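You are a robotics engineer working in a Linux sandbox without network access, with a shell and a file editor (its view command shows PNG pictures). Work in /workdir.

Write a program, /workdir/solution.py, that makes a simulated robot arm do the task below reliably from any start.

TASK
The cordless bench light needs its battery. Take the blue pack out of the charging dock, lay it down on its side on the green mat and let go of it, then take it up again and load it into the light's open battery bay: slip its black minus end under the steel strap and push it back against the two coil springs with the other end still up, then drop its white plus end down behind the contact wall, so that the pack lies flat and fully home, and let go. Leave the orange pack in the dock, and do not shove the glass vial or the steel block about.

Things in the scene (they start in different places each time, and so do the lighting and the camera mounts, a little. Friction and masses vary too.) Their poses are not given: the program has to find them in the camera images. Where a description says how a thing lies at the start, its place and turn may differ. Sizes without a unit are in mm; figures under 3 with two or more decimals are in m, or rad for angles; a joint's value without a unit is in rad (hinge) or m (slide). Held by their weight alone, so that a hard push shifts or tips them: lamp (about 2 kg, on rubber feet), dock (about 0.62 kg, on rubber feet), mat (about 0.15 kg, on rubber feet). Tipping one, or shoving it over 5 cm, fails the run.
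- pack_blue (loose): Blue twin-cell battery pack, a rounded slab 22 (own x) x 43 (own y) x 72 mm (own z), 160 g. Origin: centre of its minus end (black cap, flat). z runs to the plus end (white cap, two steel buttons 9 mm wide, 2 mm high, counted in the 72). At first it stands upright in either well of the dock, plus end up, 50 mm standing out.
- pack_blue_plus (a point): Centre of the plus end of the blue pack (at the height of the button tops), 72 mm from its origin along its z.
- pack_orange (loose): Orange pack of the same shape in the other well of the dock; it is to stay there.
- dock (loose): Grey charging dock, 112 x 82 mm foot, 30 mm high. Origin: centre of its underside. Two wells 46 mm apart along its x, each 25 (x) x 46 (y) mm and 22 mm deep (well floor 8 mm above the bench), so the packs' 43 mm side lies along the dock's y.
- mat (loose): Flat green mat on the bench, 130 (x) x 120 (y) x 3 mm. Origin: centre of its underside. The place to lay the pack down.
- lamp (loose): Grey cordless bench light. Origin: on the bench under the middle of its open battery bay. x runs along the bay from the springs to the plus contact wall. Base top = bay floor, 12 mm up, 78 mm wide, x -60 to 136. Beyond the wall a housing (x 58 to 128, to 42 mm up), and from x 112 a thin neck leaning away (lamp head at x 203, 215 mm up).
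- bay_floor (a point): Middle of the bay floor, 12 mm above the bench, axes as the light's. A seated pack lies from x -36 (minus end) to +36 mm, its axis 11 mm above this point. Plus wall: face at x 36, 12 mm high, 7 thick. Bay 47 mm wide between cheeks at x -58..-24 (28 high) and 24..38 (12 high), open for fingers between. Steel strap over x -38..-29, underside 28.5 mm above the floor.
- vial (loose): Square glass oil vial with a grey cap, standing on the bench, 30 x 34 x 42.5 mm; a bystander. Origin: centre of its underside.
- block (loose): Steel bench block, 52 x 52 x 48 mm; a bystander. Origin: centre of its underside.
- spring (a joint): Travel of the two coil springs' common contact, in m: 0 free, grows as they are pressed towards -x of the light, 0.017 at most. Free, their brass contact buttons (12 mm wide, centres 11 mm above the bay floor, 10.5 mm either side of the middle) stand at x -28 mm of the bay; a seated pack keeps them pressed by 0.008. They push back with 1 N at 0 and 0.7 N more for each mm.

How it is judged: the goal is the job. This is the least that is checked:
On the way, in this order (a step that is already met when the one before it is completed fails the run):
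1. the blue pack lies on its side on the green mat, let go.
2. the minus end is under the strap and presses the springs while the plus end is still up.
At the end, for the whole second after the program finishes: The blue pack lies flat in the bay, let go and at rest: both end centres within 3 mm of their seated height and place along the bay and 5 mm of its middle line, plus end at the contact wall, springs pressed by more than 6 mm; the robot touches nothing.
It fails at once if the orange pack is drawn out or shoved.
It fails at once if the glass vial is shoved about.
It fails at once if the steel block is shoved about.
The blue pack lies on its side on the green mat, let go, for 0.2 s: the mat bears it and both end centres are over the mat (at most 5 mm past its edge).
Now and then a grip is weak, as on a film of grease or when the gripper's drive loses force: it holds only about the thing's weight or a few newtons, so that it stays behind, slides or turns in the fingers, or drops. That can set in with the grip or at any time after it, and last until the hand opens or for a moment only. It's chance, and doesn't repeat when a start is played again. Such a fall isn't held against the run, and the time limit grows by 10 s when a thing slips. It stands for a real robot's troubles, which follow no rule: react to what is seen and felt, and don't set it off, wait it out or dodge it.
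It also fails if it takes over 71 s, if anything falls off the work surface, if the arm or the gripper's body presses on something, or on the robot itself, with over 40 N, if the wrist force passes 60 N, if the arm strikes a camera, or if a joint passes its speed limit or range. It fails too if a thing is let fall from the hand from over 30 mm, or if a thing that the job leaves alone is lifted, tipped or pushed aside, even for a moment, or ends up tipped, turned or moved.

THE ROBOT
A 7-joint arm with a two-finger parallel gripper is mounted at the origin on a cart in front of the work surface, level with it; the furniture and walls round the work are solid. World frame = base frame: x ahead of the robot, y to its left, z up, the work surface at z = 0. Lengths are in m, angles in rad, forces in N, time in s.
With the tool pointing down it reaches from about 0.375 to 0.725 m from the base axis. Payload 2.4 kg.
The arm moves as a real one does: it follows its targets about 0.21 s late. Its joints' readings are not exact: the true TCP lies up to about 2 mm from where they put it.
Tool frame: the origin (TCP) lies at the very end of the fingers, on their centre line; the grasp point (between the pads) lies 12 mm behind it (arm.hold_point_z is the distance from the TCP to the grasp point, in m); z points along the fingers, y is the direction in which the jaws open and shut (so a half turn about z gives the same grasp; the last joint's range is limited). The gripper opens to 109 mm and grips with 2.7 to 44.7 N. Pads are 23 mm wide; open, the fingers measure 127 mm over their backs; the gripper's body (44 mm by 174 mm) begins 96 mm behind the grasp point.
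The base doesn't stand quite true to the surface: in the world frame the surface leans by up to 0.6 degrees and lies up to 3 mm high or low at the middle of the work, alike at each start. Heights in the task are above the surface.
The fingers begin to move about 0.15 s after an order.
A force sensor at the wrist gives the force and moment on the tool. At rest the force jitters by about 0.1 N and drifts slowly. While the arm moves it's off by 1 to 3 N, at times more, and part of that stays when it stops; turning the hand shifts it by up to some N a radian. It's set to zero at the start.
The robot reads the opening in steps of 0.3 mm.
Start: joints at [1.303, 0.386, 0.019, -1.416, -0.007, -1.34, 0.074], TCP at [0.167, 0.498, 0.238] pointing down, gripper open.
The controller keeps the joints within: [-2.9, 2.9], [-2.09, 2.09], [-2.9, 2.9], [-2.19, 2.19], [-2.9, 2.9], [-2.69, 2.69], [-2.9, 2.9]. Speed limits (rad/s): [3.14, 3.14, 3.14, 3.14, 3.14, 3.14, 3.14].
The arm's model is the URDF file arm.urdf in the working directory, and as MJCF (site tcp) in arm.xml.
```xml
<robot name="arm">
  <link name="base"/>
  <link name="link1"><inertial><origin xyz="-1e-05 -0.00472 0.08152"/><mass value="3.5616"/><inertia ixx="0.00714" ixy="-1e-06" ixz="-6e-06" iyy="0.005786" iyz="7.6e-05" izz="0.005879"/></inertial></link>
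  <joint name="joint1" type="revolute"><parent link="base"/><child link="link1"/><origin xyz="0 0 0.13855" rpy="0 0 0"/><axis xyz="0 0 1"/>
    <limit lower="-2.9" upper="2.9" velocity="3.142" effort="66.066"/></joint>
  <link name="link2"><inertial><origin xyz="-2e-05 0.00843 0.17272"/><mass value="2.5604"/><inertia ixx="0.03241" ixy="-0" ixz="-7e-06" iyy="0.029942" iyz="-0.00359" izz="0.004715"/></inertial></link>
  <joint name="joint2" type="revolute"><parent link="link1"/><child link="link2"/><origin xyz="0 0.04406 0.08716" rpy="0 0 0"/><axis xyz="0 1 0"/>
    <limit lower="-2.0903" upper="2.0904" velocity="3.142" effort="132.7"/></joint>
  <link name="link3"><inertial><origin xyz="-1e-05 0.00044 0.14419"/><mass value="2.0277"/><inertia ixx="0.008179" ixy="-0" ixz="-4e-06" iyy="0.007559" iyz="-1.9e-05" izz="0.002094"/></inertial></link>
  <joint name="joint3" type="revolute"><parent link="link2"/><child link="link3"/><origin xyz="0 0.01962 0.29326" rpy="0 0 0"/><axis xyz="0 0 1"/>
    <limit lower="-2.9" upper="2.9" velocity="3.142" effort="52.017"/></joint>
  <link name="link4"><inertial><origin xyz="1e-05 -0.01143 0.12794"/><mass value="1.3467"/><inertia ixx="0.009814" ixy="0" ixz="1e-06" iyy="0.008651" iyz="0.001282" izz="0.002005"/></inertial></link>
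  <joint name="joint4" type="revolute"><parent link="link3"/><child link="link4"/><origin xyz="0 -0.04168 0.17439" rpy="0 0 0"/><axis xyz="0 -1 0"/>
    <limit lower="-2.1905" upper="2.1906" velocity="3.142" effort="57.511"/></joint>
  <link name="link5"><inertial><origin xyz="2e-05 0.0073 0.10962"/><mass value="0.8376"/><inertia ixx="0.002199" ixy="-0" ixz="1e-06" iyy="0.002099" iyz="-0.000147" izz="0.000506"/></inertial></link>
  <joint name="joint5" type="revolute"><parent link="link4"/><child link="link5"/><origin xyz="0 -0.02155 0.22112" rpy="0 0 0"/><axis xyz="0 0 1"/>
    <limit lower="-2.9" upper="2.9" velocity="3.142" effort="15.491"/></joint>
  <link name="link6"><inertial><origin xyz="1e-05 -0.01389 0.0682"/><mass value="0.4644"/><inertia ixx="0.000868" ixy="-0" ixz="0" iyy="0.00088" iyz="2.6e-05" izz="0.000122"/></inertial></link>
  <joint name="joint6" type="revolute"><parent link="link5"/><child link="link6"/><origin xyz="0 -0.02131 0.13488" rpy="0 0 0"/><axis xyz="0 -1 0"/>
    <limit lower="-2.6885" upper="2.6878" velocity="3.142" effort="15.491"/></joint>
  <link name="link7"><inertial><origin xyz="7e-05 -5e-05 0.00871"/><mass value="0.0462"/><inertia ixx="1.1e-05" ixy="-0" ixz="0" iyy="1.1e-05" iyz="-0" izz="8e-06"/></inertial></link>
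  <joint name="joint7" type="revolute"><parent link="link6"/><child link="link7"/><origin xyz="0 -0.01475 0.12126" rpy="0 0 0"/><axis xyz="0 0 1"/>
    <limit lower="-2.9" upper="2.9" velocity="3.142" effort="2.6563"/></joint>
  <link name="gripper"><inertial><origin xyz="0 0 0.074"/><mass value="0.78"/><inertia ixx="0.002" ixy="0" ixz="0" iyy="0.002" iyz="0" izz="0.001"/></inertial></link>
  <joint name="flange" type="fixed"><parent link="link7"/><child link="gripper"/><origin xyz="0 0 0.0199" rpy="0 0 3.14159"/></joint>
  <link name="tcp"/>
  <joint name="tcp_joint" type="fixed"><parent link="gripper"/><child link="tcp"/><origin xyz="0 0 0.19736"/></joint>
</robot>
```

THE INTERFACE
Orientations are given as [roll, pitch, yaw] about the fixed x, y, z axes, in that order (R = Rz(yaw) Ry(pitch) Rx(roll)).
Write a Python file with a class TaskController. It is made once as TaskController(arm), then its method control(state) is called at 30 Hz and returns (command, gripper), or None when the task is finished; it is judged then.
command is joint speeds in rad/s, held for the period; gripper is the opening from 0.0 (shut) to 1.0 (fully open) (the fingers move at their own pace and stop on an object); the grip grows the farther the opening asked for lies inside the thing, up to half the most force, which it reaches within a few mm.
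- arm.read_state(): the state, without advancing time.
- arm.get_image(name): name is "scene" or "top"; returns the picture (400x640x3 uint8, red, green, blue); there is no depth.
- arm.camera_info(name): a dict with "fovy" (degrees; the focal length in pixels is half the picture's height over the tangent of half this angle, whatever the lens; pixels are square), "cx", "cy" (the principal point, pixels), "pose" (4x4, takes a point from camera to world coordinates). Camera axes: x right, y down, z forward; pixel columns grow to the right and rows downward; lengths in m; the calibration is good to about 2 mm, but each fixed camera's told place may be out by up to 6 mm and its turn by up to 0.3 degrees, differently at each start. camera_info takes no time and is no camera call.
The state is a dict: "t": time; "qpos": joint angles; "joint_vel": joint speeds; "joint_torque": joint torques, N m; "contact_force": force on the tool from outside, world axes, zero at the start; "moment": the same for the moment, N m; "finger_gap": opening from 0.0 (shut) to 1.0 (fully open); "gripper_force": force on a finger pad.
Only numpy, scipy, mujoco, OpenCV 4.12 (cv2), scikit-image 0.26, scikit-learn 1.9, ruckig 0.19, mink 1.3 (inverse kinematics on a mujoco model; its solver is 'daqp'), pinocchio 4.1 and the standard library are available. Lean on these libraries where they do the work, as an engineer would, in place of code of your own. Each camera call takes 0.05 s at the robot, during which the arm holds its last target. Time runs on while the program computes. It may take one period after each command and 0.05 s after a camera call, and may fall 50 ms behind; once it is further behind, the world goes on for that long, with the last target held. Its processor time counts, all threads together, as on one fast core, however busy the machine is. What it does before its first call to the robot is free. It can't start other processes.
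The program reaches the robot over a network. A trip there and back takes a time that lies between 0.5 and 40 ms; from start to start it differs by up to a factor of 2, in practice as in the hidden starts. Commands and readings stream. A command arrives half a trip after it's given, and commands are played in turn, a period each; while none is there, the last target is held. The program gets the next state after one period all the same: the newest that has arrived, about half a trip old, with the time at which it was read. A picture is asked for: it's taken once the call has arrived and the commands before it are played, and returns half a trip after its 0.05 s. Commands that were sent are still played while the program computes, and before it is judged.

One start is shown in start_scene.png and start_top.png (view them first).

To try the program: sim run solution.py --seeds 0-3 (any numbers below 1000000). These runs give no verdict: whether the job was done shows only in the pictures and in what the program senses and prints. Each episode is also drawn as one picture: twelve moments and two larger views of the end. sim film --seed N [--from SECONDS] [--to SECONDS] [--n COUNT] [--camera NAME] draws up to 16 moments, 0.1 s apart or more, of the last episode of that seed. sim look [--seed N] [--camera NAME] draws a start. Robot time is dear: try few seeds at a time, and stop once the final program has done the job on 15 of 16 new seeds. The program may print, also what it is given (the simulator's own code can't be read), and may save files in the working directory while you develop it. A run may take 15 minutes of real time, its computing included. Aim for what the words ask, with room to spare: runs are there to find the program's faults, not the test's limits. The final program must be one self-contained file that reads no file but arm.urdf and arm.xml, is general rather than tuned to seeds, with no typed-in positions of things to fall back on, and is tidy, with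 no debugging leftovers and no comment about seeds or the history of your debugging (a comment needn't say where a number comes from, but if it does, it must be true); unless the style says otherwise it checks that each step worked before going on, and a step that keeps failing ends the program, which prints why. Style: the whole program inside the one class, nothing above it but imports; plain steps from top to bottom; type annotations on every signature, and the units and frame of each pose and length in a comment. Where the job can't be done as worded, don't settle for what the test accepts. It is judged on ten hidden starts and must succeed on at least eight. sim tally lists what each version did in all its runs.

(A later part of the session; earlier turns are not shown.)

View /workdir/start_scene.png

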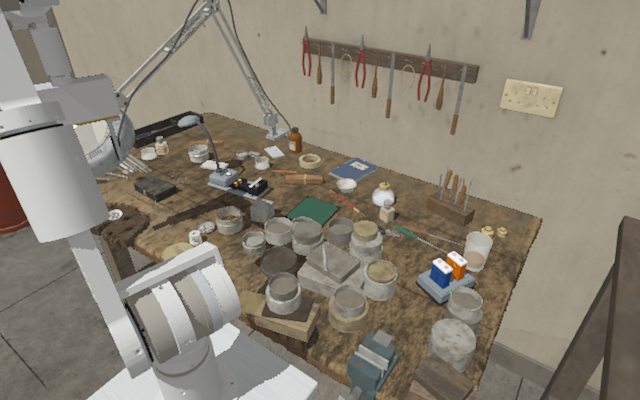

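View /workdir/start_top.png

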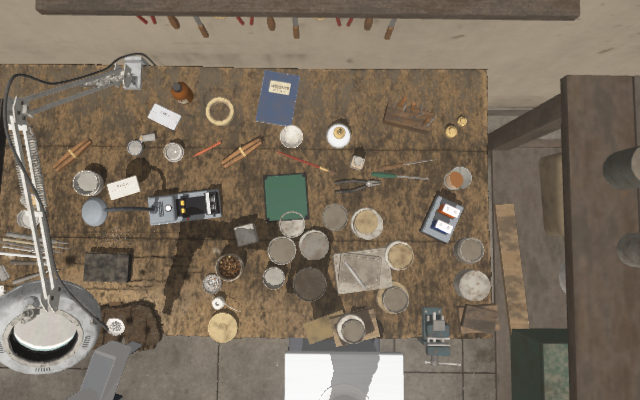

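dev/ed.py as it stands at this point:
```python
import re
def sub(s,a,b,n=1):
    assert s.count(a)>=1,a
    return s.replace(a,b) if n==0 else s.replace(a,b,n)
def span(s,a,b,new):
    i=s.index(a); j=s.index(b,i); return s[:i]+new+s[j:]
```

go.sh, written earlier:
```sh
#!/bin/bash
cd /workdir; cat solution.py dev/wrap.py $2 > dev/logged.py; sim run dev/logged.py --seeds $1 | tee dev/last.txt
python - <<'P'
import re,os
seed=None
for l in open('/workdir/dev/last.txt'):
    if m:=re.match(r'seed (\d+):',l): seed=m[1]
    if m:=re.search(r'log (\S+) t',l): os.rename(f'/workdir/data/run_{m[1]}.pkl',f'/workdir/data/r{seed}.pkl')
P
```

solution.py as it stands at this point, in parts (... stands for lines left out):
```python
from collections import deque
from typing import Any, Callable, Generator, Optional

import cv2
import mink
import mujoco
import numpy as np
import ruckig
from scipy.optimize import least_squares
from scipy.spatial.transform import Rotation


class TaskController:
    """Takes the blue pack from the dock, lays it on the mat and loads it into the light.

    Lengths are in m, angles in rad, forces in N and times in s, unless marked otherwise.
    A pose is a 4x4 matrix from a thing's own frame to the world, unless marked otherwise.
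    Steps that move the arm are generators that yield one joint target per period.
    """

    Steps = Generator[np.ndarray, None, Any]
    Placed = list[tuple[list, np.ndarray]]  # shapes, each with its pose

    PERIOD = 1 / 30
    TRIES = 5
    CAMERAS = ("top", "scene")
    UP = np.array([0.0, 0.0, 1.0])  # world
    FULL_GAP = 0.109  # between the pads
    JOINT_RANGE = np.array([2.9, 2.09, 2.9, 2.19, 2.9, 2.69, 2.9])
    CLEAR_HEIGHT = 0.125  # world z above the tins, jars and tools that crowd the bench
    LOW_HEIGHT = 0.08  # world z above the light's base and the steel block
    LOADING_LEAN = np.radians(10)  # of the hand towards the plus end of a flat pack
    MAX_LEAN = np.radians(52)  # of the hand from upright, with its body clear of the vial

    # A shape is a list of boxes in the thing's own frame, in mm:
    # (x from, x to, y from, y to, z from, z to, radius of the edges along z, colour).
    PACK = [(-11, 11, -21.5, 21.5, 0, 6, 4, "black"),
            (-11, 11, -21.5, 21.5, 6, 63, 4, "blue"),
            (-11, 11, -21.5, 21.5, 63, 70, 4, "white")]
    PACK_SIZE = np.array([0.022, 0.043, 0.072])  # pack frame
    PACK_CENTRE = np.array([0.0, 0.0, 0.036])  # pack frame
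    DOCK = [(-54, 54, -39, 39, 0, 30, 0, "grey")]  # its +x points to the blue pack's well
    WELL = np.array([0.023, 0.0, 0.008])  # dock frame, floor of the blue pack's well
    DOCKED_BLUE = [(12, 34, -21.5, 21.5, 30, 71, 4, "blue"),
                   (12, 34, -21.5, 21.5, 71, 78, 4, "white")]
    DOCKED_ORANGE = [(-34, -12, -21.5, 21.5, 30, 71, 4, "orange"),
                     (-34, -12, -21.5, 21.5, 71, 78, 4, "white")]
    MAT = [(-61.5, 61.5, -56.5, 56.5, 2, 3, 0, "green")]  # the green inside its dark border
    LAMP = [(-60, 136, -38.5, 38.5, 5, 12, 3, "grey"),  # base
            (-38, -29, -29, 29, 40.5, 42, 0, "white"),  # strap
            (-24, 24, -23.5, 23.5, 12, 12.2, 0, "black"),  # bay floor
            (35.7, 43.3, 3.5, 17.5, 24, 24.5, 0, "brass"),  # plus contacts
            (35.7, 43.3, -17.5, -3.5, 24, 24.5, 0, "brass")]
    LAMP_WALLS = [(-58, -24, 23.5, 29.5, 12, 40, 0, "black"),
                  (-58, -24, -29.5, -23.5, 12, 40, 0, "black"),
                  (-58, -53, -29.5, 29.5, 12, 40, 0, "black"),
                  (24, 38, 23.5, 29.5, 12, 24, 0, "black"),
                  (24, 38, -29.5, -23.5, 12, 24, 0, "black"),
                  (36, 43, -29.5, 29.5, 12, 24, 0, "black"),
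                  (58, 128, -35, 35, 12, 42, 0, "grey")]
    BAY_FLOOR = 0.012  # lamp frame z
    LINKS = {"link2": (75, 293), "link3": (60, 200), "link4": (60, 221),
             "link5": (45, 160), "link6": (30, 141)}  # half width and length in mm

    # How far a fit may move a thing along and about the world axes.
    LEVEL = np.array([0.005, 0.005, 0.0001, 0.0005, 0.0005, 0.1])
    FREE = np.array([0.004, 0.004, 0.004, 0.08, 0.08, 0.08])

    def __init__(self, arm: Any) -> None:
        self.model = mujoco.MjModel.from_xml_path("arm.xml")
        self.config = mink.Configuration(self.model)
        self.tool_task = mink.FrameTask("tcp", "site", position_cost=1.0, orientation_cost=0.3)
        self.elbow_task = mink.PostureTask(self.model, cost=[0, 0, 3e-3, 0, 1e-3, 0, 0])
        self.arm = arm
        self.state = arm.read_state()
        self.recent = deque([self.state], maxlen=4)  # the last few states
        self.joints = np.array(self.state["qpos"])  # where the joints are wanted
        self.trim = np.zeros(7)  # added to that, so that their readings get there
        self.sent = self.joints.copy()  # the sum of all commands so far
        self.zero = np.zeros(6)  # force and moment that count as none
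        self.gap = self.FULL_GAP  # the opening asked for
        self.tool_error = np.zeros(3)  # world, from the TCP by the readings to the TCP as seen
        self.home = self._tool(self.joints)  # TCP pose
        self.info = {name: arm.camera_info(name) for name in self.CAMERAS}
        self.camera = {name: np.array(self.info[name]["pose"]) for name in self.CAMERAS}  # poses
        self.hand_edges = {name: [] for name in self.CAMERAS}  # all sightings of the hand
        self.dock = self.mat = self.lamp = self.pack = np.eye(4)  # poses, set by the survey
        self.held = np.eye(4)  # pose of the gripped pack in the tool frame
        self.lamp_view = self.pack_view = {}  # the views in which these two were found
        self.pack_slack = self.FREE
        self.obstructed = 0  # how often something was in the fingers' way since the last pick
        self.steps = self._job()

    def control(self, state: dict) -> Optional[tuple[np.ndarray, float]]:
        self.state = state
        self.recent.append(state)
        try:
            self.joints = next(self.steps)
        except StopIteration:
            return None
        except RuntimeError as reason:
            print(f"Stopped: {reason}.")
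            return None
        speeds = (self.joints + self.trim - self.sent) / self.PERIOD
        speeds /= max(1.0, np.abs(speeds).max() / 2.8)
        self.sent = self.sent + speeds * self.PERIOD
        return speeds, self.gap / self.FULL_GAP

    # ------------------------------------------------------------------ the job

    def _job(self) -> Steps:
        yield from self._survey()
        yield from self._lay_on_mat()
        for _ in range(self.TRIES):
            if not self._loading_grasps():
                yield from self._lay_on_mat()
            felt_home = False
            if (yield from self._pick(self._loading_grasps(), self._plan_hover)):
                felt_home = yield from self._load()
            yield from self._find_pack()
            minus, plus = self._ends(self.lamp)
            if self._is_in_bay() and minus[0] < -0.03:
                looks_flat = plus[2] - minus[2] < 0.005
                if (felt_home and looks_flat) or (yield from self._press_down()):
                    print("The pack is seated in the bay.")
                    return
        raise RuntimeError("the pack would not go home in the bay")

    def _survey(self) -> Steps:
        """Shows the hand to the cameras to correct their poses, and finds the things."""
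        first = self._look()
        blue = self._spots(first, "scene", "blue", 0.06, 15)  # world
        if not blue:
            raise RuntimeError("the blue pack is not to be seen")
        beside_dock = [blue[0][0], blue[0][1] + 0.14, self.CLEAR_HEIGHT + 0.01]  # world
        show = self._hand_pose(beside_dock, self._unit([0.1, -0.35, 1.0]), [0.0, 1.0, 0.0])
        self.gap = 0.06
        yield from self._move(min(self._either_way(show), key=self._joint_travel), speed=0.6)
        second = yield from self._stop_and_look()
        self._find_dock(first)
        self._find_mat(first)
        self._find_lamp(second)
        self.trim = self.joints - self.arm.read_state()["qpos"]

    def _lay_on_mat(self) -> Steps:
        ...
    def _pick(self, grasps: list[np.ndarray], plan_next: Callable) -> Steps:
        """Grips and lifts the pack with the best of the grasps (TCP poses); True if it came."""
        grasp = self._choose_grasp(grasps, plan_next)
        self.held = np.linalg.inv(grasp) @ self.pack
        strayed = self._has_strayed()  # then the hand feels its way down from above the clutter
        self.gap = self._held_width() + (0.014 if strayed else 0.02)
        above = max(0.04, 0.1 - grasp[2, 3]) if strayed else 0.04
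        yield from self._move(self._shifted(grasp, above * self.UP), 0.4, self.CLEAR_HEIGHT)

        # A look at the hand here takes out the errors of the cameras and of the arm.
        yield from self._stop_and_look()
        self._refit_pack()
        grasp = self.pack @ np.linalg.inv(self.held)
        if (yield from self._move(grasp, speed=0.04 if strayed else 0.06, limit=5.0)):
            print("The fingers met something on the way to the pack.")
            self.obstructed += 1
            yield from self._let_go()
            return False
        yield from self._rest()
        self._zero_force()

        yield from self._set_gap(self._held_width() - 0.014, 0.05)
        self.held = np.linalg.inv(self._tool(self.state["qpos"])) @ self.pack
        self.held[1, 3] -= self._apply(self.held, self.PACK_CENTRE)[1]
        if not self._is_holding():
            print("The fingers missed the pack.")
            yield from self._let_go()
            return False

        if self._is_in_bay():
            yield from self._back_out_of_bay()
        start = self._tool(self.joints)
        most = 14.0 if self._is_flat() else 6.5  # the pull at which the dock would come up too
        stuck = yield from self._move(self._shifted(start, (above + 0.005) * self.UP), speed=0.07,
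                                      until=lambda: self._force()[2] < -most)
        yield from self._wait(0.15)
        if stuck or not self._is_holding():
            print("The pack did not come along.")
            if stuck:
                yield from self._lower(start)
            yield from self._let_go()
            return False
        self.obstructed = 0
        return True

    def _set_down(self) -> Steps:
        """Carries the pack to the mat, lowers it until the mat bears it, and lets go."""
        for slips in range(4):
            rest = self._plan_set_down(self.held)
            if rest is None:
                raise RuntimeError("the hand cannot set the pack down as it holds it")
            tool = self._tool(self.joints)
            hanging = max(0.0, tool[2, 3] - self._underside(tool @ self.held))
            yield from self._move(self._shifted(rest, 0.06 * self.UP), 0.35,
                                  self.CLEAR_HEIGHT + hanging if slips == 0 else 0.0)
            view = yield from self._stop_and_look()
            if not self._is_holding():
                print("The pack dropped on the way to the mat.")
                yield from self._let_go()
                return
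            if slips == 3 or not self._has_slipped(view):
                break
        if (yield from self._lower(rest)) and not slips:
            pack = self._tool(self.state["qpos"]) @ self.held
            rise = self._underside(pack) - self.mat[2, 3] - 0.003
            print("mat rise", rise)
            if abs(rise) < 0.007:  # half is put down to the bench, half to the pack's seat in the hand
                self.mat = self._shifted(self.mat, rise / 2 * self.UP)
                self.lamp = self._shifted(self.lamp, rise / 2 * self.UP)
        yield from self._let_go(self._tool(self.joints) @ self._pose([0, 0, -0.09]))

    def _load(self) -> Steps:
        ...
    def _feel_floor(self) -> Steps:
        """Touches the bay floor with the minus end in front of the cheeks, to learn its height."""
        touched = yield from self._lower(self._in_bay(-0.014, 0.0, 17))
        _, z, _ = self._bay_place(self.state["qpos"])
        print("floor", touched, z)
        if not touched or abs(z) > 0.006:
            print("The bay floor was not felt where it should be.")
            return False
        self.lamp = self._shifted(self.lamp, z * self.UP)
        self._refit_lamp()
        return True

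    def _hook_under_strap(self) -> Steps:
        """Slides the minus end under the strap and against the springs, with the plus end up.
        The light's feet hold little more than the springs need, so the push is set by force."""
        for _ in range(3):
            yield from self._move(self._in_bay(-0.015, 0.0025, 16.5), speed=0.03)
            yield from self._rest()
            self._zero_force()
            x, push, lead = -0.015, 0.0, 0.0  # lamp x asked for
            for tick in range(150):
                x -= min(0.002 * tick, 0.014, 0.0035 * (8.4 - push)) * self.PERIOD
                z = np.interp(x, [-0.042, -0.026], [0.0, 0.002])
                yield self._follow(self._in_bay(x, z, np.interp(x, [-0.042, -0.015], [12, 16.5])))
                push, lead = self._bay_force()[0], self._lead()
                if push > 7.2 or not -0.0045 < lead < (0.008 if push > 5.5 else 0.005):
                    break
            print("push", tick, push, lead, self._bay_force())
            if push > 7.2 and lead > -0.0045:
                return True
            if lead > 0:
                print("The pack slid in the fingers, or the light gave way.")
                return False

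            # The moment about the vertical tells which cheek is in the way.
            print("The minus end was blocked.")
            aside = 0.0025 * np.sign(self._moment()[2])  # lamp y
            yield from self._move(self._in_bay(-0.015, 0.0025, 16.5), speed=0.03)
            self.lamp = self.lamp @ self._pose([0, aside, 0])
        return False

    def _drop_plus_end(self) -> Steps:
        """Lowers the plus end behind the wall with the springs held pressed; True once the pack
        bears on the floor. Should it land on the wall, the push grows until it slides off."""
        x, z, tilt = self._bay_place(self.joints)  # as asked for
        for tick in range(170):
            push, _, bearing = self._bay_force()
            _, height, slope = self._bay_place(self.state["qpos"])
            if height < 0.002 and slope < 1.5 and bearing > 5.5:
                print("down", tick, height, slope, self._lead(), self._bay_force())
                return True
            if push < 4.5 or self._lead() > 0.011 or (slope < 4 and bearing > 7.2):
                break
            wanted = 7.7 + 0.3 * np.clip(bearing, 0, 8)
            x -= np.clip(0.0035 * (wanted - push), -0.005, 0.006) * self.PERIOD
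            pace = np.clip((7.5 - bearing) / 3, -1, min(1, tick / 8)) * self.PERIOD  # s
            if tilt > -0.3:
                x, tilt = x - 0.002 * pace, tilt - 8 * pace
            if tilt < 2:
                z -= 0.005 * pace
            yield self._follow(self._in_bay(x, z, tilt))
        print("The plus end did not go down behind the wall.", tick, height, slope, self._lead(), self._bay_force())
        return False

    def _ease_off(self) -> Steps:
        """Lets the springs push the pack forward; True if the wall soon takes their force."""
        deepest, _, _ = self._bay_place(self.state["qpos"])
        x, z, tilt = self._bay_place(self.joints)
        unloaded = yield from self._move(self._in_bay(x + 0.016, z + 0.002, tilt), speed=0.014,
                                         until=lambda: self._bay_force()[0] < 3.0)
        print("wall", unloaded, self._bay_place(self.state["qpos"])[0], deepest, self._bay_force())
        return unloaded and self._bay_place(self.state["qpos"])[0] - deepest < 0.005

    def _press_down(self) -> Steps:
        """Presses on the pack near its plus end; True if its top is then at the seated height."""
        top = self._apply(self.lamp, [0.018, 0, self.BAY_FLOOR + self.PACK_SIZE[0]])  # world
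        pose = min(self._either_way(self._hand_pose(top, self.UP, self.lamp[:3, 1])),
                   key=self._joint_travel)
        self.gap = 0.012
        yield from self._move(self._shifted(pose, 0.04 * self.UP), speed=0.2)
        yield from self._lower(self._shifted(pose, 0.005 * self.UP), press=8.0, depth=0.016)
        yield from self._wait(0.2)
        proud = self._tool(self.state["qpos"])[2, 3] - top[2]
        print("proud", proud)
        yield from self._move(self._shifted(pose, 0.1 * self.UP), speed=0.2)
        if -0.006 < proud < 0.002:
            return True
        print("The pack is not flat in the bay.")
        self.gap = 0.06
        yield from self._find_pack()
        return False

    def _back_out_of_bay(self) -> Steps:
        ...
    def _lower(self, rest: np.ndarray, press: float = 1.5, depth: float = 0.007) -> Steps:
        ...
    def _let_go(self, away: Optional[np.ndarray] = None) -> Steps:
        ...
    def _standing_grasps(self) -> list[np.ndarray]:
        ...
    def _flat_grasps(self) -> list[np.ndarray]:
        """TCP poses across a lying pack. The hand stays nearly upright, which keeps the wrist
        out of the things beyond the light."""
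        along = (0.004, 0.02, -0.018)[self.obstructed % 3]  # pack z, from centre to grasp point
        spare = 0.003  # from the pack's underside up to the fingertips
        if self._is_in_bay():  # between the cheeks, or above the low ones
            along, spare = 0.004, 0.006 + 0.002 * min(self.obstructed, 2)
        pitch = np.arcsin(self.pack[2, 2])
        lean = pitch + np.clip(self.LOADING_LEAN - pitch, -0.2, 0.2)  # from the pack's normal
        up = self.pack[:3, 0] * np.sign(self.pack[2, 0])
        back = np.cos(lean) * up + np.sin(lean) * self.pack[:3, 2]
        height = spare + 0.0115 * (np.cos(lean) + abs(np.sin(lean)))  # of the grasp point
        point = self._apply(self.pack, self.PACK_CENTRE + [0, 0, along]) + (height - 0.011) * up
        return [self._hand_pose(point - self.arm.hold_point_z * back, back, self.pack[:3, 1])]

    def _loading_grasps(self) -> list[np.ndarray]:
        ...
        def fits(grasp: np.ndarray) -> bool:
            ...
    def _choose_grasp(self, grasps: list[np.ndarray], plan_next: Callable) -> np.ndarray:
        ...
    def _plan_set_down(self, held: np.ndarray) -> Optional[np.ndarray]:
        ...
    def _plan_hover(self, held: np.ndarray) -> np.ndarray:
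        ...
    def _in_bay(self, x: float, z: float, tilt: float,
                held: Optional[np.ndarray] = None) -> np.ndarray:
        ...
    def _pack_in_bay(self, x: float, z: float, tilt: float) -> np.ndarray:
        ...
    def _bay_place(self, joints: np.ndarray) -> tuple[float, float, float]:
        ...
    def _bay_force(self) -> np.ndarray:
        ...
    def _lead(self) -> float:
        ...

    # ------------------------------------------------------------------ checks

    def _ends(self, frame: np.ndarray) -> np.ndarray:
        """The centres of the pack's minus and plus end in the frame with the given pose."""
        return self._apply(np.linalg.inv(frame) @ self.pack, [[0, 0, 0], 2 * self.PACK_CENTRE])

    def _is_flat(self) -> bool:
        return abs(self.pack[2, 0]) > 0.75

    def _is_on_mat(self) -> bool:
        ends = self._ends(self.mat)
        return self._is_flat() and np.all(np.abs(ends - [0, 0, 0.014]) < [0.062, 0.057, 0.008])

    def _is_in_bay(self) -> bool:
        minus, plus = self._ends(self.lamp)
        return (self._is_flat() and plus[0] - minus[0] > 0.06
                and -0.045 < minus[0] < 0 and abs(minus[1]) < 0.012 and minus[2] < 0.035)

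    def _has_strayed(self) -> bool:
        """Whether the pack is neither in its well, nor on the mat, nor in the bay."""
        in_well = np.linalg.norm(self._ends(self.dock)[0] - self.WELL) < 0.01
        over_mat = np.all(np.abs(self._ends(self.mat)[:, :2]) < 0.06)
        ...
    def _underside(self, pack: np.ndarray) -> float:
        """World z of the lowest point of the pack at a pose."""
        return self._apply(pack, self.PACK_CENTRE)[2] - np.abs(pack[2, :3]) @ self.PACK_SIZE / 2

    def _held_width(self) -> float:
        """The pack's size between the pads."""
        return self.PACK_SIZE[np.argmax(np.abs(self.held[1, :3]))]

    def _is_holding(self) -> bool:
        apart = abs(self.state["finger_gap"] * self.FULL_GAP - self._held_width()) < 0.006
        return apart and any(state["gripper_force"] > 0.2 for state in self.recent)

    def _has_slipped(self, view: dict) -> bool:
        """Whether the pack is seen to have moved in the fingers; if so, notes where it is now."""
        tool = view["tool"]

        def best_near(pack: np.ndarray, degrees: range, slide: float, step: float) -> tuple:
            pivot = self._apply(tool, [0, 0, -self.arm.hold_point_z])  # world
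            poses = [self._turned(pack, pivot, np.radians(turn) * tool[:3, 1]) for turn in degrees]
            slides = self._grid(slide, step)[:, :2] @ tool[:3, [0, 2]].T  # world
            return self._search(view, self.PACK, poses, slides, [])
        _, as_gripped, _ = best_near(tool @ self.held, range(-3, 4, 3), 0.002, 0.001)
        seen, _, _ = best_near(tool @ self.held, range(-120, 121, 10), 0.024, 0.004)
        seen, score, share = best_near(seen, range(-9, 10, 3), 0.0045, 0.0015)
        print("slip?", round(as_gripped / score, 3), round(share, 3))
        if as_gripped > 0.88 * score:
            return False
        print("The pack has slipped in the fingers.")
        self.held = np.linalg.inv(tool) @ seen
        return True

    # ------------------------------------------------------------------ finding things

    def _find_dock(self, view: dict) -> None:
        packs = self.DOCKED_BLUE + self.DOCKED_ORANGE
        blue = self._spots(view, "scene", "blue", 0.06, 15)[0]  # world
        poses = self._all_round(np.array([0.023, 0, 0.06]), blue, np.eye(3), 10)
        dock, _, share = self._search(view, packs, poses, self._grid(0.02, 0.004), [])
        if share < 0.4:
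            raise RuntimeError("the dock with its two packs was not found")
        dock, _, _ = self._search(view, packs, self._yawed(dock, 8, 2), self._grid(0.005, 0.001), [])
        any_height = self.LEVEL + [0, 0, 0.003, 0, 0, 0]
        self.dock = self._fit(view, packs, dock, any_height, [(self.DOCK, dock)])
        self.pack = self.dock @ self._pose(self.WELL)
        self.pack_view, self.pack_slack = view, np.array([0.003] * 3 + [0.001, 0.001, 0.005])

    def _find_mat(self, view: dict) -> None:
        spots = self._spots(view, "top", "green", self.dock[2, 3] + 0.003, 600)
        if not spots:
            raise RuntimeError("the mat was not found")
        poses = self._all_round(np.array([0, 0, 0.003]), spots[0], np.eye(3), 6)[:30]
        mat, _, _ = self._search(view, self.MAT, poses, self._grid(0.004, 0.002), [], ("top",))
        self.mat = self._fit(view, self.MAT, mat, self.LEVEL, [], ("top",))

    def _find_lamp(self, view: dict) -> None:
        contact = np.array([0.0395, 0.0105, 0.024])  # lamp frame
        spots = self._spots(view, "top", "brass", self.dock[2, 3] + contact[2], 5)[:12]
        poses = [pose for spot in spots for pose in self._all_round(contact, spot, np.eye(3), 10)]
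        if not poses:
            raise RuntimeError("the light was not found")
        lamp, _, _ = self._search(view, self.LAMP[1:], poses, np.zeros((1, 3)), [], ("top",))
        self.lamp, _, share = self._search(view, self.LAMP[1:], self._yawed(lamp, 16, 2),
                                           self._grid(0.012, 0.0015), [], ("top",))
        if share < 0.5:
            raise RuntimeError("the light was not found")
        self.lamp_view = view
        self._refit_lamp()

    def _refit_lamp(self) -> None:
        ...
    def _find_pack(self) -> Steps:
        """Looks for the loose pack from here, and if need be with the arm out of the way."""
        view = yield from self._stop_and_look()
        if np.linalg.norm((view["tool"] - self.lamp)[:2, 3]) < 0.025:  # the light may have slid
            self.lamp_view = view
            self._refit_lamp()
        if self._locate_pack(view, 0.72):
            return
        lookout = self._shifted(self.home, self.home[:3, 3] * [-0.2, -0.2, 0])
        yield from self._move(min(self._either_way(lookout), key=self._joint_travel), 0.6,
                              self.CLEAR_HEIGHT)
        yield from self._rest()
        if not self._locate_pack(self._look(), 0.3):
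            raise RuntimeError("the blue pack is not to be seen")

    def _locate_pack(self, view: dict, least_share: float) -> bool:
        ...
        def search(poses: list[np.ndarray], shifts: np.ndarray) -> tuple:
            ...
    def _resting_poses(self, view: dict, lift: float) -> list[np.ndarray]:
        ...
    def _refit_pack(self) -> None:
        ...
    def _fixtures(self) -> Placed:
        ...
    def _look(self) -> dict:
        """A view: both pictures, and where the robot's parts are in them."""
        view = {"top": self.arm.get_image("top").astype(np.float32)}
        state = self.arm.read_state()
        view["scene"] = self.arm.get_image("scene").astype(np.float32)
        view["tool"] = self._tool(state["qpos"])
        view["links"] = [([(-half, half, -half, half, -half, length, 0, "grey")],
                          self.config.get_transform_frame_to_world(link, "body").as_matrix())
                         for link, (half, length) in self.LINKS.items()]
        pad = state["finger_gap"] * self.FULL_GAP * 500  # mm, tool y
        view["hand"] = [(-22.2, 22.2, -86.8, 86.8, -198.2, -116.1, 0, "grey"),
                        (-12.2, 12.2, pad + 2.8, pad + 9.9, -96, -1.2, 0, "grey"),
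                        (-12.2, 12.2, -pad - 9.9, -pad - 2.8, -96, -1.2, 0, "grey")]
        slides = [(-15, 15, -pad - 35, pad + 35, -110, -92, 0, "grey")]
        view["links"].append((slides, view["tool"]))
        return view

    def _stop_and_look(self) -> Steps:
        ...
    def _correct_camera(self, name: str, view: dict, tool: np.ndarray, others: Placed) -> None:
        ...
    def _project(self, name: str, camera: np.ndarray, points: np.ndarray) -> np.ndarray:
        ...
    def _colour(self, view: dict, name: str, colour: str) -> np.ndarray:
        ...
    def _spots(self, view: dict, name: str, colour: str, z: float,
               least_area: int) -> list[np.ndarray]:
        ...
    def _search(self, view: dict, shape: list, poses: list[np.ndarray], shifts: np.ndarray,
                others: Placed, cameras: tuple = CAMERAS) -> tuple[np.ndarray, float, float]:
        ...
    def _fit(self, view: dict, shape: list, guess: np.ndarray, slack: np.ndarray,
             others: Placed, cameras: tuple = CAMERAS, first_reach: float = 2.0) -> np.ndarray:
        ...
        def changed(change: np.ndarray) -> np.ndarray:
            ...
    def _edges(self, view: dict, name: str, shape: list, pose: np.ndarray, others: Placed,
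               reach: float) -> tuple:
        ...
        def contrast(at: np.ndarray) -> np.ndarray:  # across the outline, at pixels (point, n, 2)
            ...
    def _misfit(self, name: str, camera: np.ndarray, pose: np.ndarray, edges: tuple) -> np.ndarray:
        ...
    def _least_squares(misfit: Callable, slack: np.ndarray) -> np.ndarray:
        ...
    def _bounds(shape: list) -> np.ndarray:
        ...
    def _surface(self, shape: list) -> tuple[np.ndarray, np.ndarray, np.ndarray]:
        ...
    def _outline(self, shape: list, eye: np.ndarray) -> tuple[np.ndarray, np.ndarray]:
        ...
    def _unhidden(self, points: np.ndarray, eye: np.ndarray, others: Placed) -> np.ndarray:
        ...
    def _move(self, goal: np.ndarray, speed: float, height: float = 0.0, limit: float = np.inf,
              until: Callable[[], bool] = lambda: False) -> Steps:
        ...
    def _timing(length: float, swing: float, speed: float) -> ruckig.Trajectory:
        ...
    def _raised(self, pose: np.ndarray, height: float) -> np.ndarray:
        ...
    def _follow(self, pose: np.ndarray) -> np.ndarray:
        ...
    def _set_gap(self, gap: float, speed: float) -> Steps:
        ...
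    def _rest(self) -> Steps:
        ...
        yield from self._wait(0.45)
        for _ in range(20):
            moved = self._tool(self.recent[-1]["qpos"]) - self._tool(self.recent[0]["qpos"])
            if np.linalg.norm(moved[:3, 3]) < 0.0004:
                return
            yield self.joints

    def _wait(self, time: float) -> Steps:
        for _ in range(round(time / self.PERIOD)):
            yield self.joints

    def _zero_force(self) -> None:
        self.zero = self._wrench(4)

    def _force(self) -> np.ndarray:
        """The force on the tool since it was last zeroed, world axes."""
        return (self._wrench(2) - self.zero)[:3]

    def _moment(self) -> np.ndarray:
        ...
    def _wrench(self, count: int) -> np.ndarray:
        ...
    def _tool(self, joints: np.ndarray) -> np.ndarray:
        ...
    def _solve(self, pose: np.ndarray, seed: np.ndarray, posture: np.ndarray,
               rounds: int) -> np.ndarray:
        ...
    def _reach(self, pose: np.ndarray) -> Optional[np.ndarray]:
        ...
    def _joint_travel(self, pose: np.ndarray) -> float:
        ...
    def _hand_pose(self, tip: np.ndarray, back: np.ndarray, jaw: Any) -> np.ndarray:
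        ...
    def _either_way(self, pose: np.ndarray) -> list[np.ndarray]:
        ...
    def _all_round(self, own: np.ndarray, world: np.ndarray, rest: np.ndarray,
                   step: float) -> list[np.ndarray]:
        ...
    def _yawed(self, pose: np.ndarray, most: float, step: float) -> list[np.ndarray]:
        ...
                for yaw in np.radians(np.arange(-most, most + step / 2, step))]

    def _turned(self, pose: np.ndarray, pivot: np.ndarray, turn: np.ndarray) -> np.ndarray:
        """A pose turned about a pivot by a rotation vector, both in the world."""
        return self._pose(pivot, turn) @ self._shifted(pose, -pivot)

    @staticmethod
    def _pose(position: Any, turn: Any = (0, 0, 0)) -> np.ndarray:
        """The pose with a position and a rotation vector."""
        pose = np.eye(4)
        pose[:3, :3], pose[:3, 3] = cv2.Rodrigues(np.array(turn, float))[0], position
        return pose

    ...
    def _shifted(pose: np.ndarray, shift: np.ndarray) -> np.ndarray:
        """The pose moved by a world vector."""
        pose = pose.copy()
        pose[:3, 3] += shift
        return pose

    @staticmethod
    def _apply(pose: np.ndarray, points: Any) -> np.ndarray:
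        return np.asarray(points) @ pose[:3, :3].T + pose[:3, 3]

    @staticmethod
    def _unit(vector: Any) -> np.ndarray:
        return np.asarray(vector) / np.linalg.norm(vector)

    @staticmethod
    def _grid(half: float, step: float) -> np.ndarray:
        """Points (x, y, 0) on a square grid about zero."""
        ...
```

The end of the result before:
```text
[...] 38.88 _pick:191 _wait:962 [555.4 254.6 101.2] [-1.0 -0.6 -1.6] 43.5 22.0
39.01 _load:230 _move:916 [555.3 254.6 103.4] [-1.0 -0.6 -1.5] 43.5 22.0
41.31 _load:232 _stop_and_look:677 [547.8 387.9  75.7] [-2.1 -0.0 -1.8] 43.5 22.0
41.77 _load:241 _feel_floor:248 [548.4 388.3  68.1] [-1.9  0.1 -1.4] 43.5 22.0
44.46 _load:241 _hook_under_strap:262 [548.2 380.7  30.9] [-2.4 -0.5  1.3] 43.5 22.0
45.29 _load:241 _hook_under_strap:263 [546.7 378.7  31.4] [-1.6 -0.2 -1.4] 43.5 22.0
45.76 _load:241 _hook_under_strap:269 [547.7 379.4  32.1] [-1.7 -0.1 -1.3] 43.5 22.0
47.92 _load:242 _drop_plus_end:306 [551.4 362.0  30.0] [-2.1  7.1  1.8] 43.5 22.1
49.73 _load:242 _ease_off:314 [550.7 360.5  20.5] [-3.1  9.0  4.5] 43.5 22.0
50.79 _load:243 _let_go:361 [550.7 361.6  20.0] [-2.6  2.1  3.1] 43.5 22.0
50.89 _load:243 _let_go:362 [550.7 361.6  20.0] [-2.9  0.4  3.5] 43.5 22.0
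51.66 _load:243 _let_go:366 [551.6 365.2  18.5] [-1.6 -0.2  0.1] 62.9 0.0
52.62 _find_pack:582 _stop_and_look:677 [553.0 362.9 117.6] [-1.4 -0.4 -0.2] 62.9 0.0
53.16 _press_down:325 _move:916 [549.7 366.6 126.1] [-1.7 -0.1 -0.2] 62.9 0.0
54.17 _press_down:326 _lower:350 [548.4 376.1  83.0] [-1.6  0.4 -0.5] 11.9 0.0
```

```bash
cd /workdir && (cat dev/loose.py; echo "WHERE='_pick:189'; DELAY=0.55; OFF=2; LAST=0.4"; cat <<'E'
_B3=TaskController
class TaskController(_B3):
    once=True
    def _hook_under_strap(s):
        if s.once: s.lamp=s.lamp@s._pose([0,0.004,0]); s.once=False
        return (yield from super()._hook_under_strap())
E
) > dev/x.py; sed -n 189p solution.py; dev/go.sh 10 dev/x.py 2>&1 | tail -40; python dev/sum.py 10;  python dev/rl.py 10 steps | sed -n 6,70p
```

```text
        stuck = yield from self._move(self._shifted(start, (above + 0.005) * self.UP), speed=0.07,
seed 10: ran (52.83 s, 1.52 s of it while the program computed)
  peaks (forces smoothed over 0.04 s; joint_speed as a share of its limit): {'wrist_N': 10.48, 'joint_speed': 0.74}
  printed:
    loosened 8.1333
    The pack did not come along.
    finds [(33, 0.86)] [-586.  -90.    8. -586.  -90.   80.]
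    slip? 1.0 0.855
    mat rise 0.001503770184758695
    finds [(-26, 0.24), (64, 0.85), (67, 0.87)] [-127.  -59.   14. -192.  -91.   14.]
    slip? 0.98 0.83
    floor True -0.00021475187075557962
    push 21 1.502824005064891 -0.005980259414416173 [ 1.50282401  0.47234058 -0.47773741]
    The minus end was blocked.
    push 62 7.24663282074324 0.000435745232799864 [ 7.24663282 -1.18104065  2.72261201]
    down 54 1.7219501485638347e-05 1.3261577229574948 0.0024441256418318916 [ 7.9387228  -1.17582027  6.02042315]
    wall True -0.0383760088080862 -0.03996343621538767 [2.76322993 1.13183196 7.19549701]
    finds [(45, 0.83), (33, 0.78), (44, 0.82)] [-36.   0.  23.  36.  -0.  23.]
    The pack is seated in the bay.
    log 0.46722 t 51.0
seed 10 drawn, picture: /workdir/pics/film_25_10.png
1 run
10 lamp slid [-1.8  0.6] orange [-0.1 -0.2] mat [-0.0 -0.0] torque res [2.3 6.3 1.4 2.7] lamp [535.0 358.6] maxq [1.8 2.3] q4 -0.85
6.07 _lay_on_mat:149 _pick:174 [ 502.9 -227.6   67.7] [0.1 0.6 0.1] 62.9 0.0
6.53 _lay_on_mat:149 _pick:177 [ 502.6 -228.3   65.3] [0.2 0.6 0.2] 62.9 0.0
7.57 _lay_on_mat:149 _pick:189 [ 502.6 -228.1   65.2] [0.2 0.7 0.5] 43.0 22.3
8.63 _lay_on_mat:149 _pick:191 [ 502.5 -228.4  106.9] [-0.2  0.6  0.7] 45.0 0.0
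8.77 _lay_on_mat:149 _pick:196 [ 502.5 -228.4  109.1] [ 0.0  0.4 -0.0] 37.9 0.0
10.47 _lay_on_mat:151 _find_pack:582 [ 502.6 -228.3  123.4] [ 0.3  0.1 -0.0] 62.9 0.0
10.93 _lay_on_mat:149 _pick:163 [ 502.6 -228.2  125.0] [0.3 0.4 0.0] 62.9 0.0
12.42 _lay_on_mat:149 _pick:166 [ 502.3 -228.3  106.8] [0.4 0.2 0.4] 62.9 0.0
12.88 _lay_on_mat:149 _pick:169 [ 502.6 -228.3  104.2] [0.3 0.4 0.4] 62.9 0.0
14.09 _lay_on_mat:149 _pick:174 [ 502.5 -228.3   67.2] [0.3 0.4 0.2] 62.9 0.0
14.56 _lay_on_mat:149 _pick:177 [ 502.5 -228.3   64.7] [0.2 0.7 0.1] 62.9 0.0
15.59 _lay_on_mat:149 _pick:189 [ 502.5 -228.2   64.6] [0.0 0.7 0.2] 43.0 22.3
16.66 _lay_on_mat:149 _pick:191 [ 502.4 -228.4  106.1] [ 0.3  0.4 -1.4] 43.0 22.3
16.79 _lay_on_mat:150 _set_down:209 [ 501.9 -229.5  108.5] [ 0.4  0.8 -1.5] 43.0 22.3
19.46 _lay_on_mat:150 _set_down:211 [577.1 174.6  93.5] [ 0.8 -0.1 -1.2] 43.0 22.3
19.93 _lay_on_mat:150 _set_down:218 [578.9 175.8  81.6] [-0.3 -0.2 -1.6] 43.0 22.3
22.61 _lay_on_mat:150 _set_down:225 [579.5 175.2  22.4] [-0.9 -0.4  0.5] 43.0 22.4
24.38 _lay_on_mat:151 _find_pack:582 [594.4 106.4  71.6] [ 0.2 -0.9  0.4] 62.9 0.0
25.51 _pick:163 _move:916 [595.5 103.4  77.7] [-0.2  0.1  0.2] 62.9 0.0
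29.35 _pick:166 _stop_and_look:677 [577.0 188.5  60.7] [ 1.2  0.2 -0.5] 62.9 0.0
29.82 _pick:169 _move:916 [578.0 189.3  51.9] [1.2 0.1 0.1] 62.9 0.0
31.02 _pick:174 _rest:953 [577.1 190.0  14.1] [ 1.3  0.0 -0.1] 62.9 0.0
31.49 _pick:177 _set_gap:948 [577.4 189.4  11.4] [1.2 0.1 0.1] 62.9 0.0
32.23 _pick:177 _set_gap:949 [575.8 189.1  11.2] [ 0.2 -0.2  1.4] 43.0 22.4
32.52 _pick:189 _move:916 [575.8 189.1  11.2] [ 0.2 -0.2  1.4] 43.0 22.4
33.59 _pick:191 _wait:962 [577.7 189.0  52.7] [ 1.2 -0.0 -1.7] 43.0 22.3
33.73 _load:230 _move:916 [577.4 189.2  55.1] [ 1.3  0.1 -1.9] 43.0 22.3
36.33 _load:232 _stop_and_look:677 [542.6 389.0  69.4] [-0.2 -0.3 -1.5] 43.0 22.3
36.79 _load:241 _feel_floor:248 [542.9 389.2  67.6] [-0.3 -0.4 -1.6] 43.0 22.3
39.39 _load:241 _hook_under_strap:1121 [540.5 380.8  30.7] [-0.8 -0.2  1.7] 43.0 22.3
45.66 _load:242 _drop_plus_end:306 [534.8 362.9  29.7] [2.6 6.6 1.1] 43.0 22.3
47.46 _load:242 _ease_off:314 [533.6 358.8  20.7] [2.3 7.3 4.6] 43.0 22.3
48.39 _load:243 _let_go:361 [534.1 360.5  20.2] [-0.8  2.5  5.6] 43.0 22.3
48.49 _load:243 _let_go:362 [534.1 360.5  20.2] [-1.5  1.2  5.7] 43.0 22.3
49.26 _load:243 _let_go:366 [535.4 362.7  19.1] [-0.1 -0.5  0.2] 62.9 0.0
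50.23 _find_pack:582 _stop_and_look:677 [537.6 365.6 117.4] [0.0 0.2 0.1] 62.9 0.0
50.96 [534.5 368.7 126.2] [-0.2 -0.2 -0.0] 62.9 0.0
```

```bash
cd /workdir && cp solution.py dev/before_tidy.py && cat > dev/e9.py <<'E'
from ed import *
s=open('/workdir/solution.py').read()
s=re.sub(r'\n *print\("(mat rise|floor|push|down|wall|proud|slip\?|finds)",[^\n]*','',s)
s=sub(s,'''behind the wall.", tick, height, slope, self._lead(), self._bay_force())''','''behind the wall.")''')
s=sub(s,"import ruckig\n","import ruckig\nfrom numpy.typing import ArrayLike\n")
for a in ("jaw: Any","position: Any","turn: Any","points: Any","vector: Any"): s=sub(s,a,a.replace("Any","ArrayLike"))
s=span(s,"    Lengths are in m","    Steps that move",'''    Unless marked otherwise, lengths are in m, angles in rad, forces in N and times in s; points
    and shifts are in the world frame; and a pose is a 4x4 matrix from a thing's own frame to the
    world. The things' own frames are those of the task; "TCP pose" is the pose of the tool frame.
''')
s=sub(s,"FULL_GAP = 0.109  # between the pads","FULL_GAP = 0.109  # m, between the pads")
s=sub(s,"2.69, 2.9])\n","2.69, 2.9])  # rad, either way\n")
s=sub(s,"# world z above the tins","# m, world z above the tins")
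s=sub(s,"# world z above the light's","# m, world z above the light's")
s=sub(s,"0.072])  # pack frame","0.072])  # m, pack frame")
s=sub(s,"0.036])  # pack frame","0.036])  # m, pack frame")
s=sub(s,"# dock frame, floor","# m, dock frame, floor")
s=sub(s,"0.012  # lamp frame z","0.012  # m, lamp frame z")
s=sub(s,"# half width and length in mm","# mm, own frame: half width, length")
s=sub(s,"# How far a fit may move a thing along and about the world axes.","# How far a fit may move a thing along (m) and about (rad) the world axes.")
s=sub(s,"self.gap = self.FULL_GAP  # the opening asked for","self.gap = self.FULL_GAP  # m, the opening asked for")
s=sub(s,"np.zeros(3)  # world, from the TCP by the readings to the TCP as seen","np.zeros(3)  # m, world, from the TCP as read to the TCP as seen")
s=sub(s,"        self.pack_slack = self.FREE\n","        self.pack_slack = self.FREE  # how far a new fit may move the pack\n")
s=sub(s,"tuple[np.ndarray, float]]:\n        self.state = state",'tuple[np.ndarray, float]]:\n        """Joint speeds (rad/s) and the opening (0 to 1) for one period, or None at the end."""\n        self.state = state')
s=sub(s,"    def _job(self) -> Steps:\n",'    def _job(self) -> Steps:\n        """Survey, dock to mat, mat to bay; a step that did not work is taken again."""\n')
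s=sub(s,"minus, plus = self._ends(self.lamp)\n            if self._is_in_bay()","minus, plus = self._ends(self.lamp)  # m, lamp frame\n            if self._is_in_bay()")
s=sub(s,"0.06, 15)  # world","0.06, 15)  # m, world")
s=sub(s,"self.CLEAR_HEIGHT + 0.01]  # world","self.CLEAR_HEIGHT + 0.01]  # m, world")
s=sub(s,"if strayed else 0.04\n","if strayed else 0.04  # m, over the grasp\n")
s=sub(s,"grasp = self._choose_grasp(grasps, plan_next)\n","grasp = self._choose_grasp(grasps, plan_next)  # TCP pose\n")
s=sub(s,"        start = self._tool(self.joints)\n        most","        start = self._tool(self.joints)  # TCP pose\n        most")
s=sub(s,"# the pull at which the dock would come up too","# N; at a well, too little to lift the dock")
s=sub(s,"rest = self._plan_set_down(self.held)\n","rest = self._plan_set_down(self.held)  # TCP pose\n")
s=sub(s,"            tool = self._tool(self.joints)\n            hanging","            tool = self._tool(self.joints)  # TCP pose\n            hanging")
s=sub(s,"self._underside(tool @ self.held))\n","self._underside(tool @ self.held))  # m, below the TCP\n")
s=span(s,"            pack = self._tool(self.state[\"qpos\"]) @ self.held\n            rise","                self.mat = self._shifted(self.mat, rise",'''            # Half of the height's surprise is put down to the bench, half to the grip.
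            pack = self._tool(self.state["qpos"]) @ self.held  # pose
            rise = self._underside(pack) - self.mat[2, 3] - 0.003  # m, world z
            if abs(rise) < 0.007:
''')
s=sub(s,'''_, z, _ = self._bay_place(self.state["qpos"])\n''','''_, z, _ = self._bay_place(self.state["qpos"])  # m, above the bay floor\n''')
s=sub(s,"# lamp x asked for","# m of lamp x asked for, N, m")
s=sub(s,"self._moment()[2])  # lamp y","self._moment()[2])  # m, lamp y")
s=sub(s,"self._bay_place(self.joints)  # as asked for","self._bay_place(self.joints)  # m, m, degrees, as asked for")
s=sub(s,'''_, height, slope = self._bay_place(self.state["qpos"])\n''','''_, height, slope = self._bay_place(self.state["qpos"])  # m, degrees, as read\n''')
s=sub(s,"np.clip(bearing, 0, 8)\n","np.clip(bearing, 0, 8)  # N of push\n")
s=sub(s,'''deepest, _, _ = self._bay_place(self.state["qpos"])
        x, z, tilt = self._bay_place(self.joints)\n''','''deepest, _, _ = self._bay_place(self.state["qpos"])  # m, lamp x
        x, z, tilt = self._bay_place(self.joints)  # m, m, degrees, as asked for\n''')
s=sub(s,"self.PACK_SIZE[0]])  # world","self.PACK_SIZE[0]])  # m, world")
s=sub(s,"                   key=self._joint_travel)\n        self.gap = 0.012","                   key=self._joint_travel)  # TCP pose\n        self.gap = 0.012")
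s=sub(s,"[2, 3] - top[2]\n","[2, 3] - top[2]  # m, world z\n")
s=sub(s,"first.\"\"\"\n        x, z, tilt = self._bay_place(self.joints)\n","first.\"\"\"\n        x, z, tilt = self._bay_place(self.joints)  # m, m, degrees\n")
s=re.sub(r'  # (world|pack z|pack frame|lamp frame|lamp x)(\b[^\n]*)',r'  # m, \1\2',s)
s=sub(s,"1.0])  # m, world\n","1.0])  # world\n")
s=sub(s,"# from the pack's underside up","# m, from the pack's underside up")
s=sub(s,"# of the grasp point","# m, of the grasp point")
s=sub(s,"# from the pack's normal","# from the pack's normal")
s=sub(s,'''    def _is_flat(self) -> bool:\n''','''    def _is_flat(self) -> bool:\n        """Whether the pack has one of its broad faces up."""\n''')
s=sub(s,'''    def _is_on_mat(self) -> bool:\n        ends = self._ends(self.mat)\n''','''    def _is_on_mat(self) -> bool:\n        """Whether the pack lies flat on the mat with both ends over it."""\n        ends = self._ends(self.mat)  # m, mat frame\n''')
s=sub(s,'''    def _is_in_bay(self) -> bool:\n        minus, plus = self._ends(self.lamp)\n''','''    def _is_in_bay(self) -> bool:\n        """Whether the pack lies along the bay, seated or not."""\n        minus, plus = self._ends(self.lamp)  # m, lamp frame\n''')
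s=sub(s,'''    def _is_holding(self) -> bool:\n''','''    def _is_holding(self) -> bool:\n        """Whether the pads stand the pack's width apart and press on something."""\n''')
s=sub(s,'''        tool = view["tool"]\n''','''        tool = view["tool"]  # TCP pose\n''')
s=sub(s,"seen, score, share = best_near(seen","seen, score, _ = best_near(seen")
s=sub(s,'''    def _find_dock(self, view: dict) -> None:\n''','''    def _find_dock(self, view: dict) -> None:\n        """Sets the poses of the dock and the blue pack, from the two packs in their wells."""\n''')
s=sub(s,'''    def _find_mat(self, view: dict) -> None:\n''','''    def _find_mat(self, view: dict) -> None:\n        """Sets the mat's pose, from the largest green patch."""\n''')
s=sub(s,'''    def _find_lamp(self, view: dict) -> None:\n''','''    def _find_lamp(self, view: dict) -> None:\n        """Sets the light's pose, from its brass contacts, strap and bay floor."""\n''')
s=sub(s,"[-0.2, -0.2, 0])\n","[-0.2, -0.2, 0])  # TCP pose\n")
s=sub(s,'''    def _wait(self, time: float) -> Steps:\n''','''    def _wait(self, time: float) -> Steps:\n        """Holds the joints' targets."""\n''')
s=sub(s,'''    def _zero_force(self) -> None:\n''','''    def _zero_force(self) -> None:\n        """Lets the present force and moment count as none."""\n''')
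s=sub(s,'''points: ArrayLike) -> np.ndarray:\n''','''points: ArrayLike) -> np.ndarray:\n        """Points of a pose's own frame in its outer frame."""\n''')
s=sub(s,'''vector: ArrayLike) -> np.ndarray:\n''','''vector: ArrayLike) -> np.ndarray:\n        """The vector scaled to length 1."""\n''')
s=sub(s,'''        view["hand"] = [(-22.2''','''        # The gripper's body, its fingers and their slides, as shapes in the tool frame.\n        view["hand"] = [(-22.2''')
open('/workdir/solution.py','w').write(s)
E
cd dev && python e9.py && cd .. && awk 'length>100{print FILENAME": "FNR": "$0}' solution.py; grep -n "print" solution.py; python -m pyflakes solution.py 2>&1 | head; sed -n 1,480p solution.py | head -0; grep -n "# m, " solution.py | sed -n 25,80p
```

```text
solution.py: 440:             pose[:3, 3] = self.mat[:3, 3] - [*self._apply(pack, self.PACK_CENTRE)[:2], lowest - 0.003]
solution.py: 462:         edge = self._pose([x, 0, self.BAY_FLOOR + z], [0, np.radians(90 - tilt), 0])  # m, lamp frame
solution.py: 550:         dock, _, _ = self._search(view, packs, self._yawed(dock, 8, 2), self._grid(0.005, 0.001), [])
solution.py: 639:         for rest in Rotation.from_euler("xy", [[0, 90], [90, 0], [0, 0], [180, 0]], True).as_matrix():
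solution.py: 643:                 poses += self._all_round(self.PACK_CENTRE, spot + 0.003 * on_mat * self.UP, rest, 20)
105:            print(f"Stopped: {reason}.")
129:                    print("The pack is seated in the bay.")
174:            print("The fingers met something on the way to the pack.")
185:            print("The fingers missed the pack.")
197:            print("The pack did not come along.")
217:                print("The pack dropped on the way to the mat.")
238:            print("The pack dropped on the way to the light.")
255:            print("The bay floor was not felt where it should be.")
279:                print("The pack slid in the fingers, or the light gave way.")
283:            print("The minus end was blocked.")
308:        print("The plus end did not go down behind the wall.")
332:        print("The pack is not flat in the bay.")
536:        print("The pack has slipped in the fingers.")
375:        top = self._apply(self.pack, self.PACK_CENTRE) + up * self.PACK_SIZE[tall] / 2  # m, world
377:            along = (0.0, 0.02, -0.02)[self.obstructed % 3]  # m, pack z, from the centre
387:        along = (0.004, 0.02, -0.018)[self.obstructed % 3]  # m, pack z, from centre to grasp point
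388:        spare = 0.003  # m, from the pack's underside up to the fingertips
395:        height = spare + 0.0115 * (np.cos(lean) + abs(np.sin(lean)))  # m, of the grasp point
402:            tool = np.linalg.inv(self.pack) @ grasp  # m, pack frame
462:        edge = self._pose([x, 0, self.BAY_FLOOR + z], [0, np.radians(90 - tilt), 0])  # m, lamp frame
467:        pack = np.linalg.inv(self.lamp) @ self._tool(joints) @ self.held  # m, lamp frame
479:        meets = -0.028 + (0.017 - z) * np.tan(np.radians(tilt))  # m, lamp x, at the contacts' top
494:        ends = self._ends(self.mat)  # m, mat frame
499:        minus, plus = self._ends(self.lamp)  # m, lamp frame
527:            pivot = self._apply(tool, [0, 0, -self.arm.hold_point_z])  # m, world
529:            slides = self._grid(slide, step)[:, :2] @ tool[:3, [0, 2]].T  # m, world
545:        blue = self._spots(view, "scene", "blue", 0.06, 15)[0]  # m, world
567:        contact = np.array([0.0395, 0.0105, 0.024])  # m, lamp frame
640:            z = self.mat[2, 3] + lift + np.abs(rest[2]) @ self.PACK_SIZE / 2  # m, world, the centre
777:        middle = self._apply(guess, self._bounds(shape).mean(axis=(0, 2)))  # m, world
905:        legs = np.diff([corner[:3, 3] for corner in corners], axis=0)  # m, world
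1007:        wrist = self._apply(pose, [0, 0, -0.34])  # m, world
```

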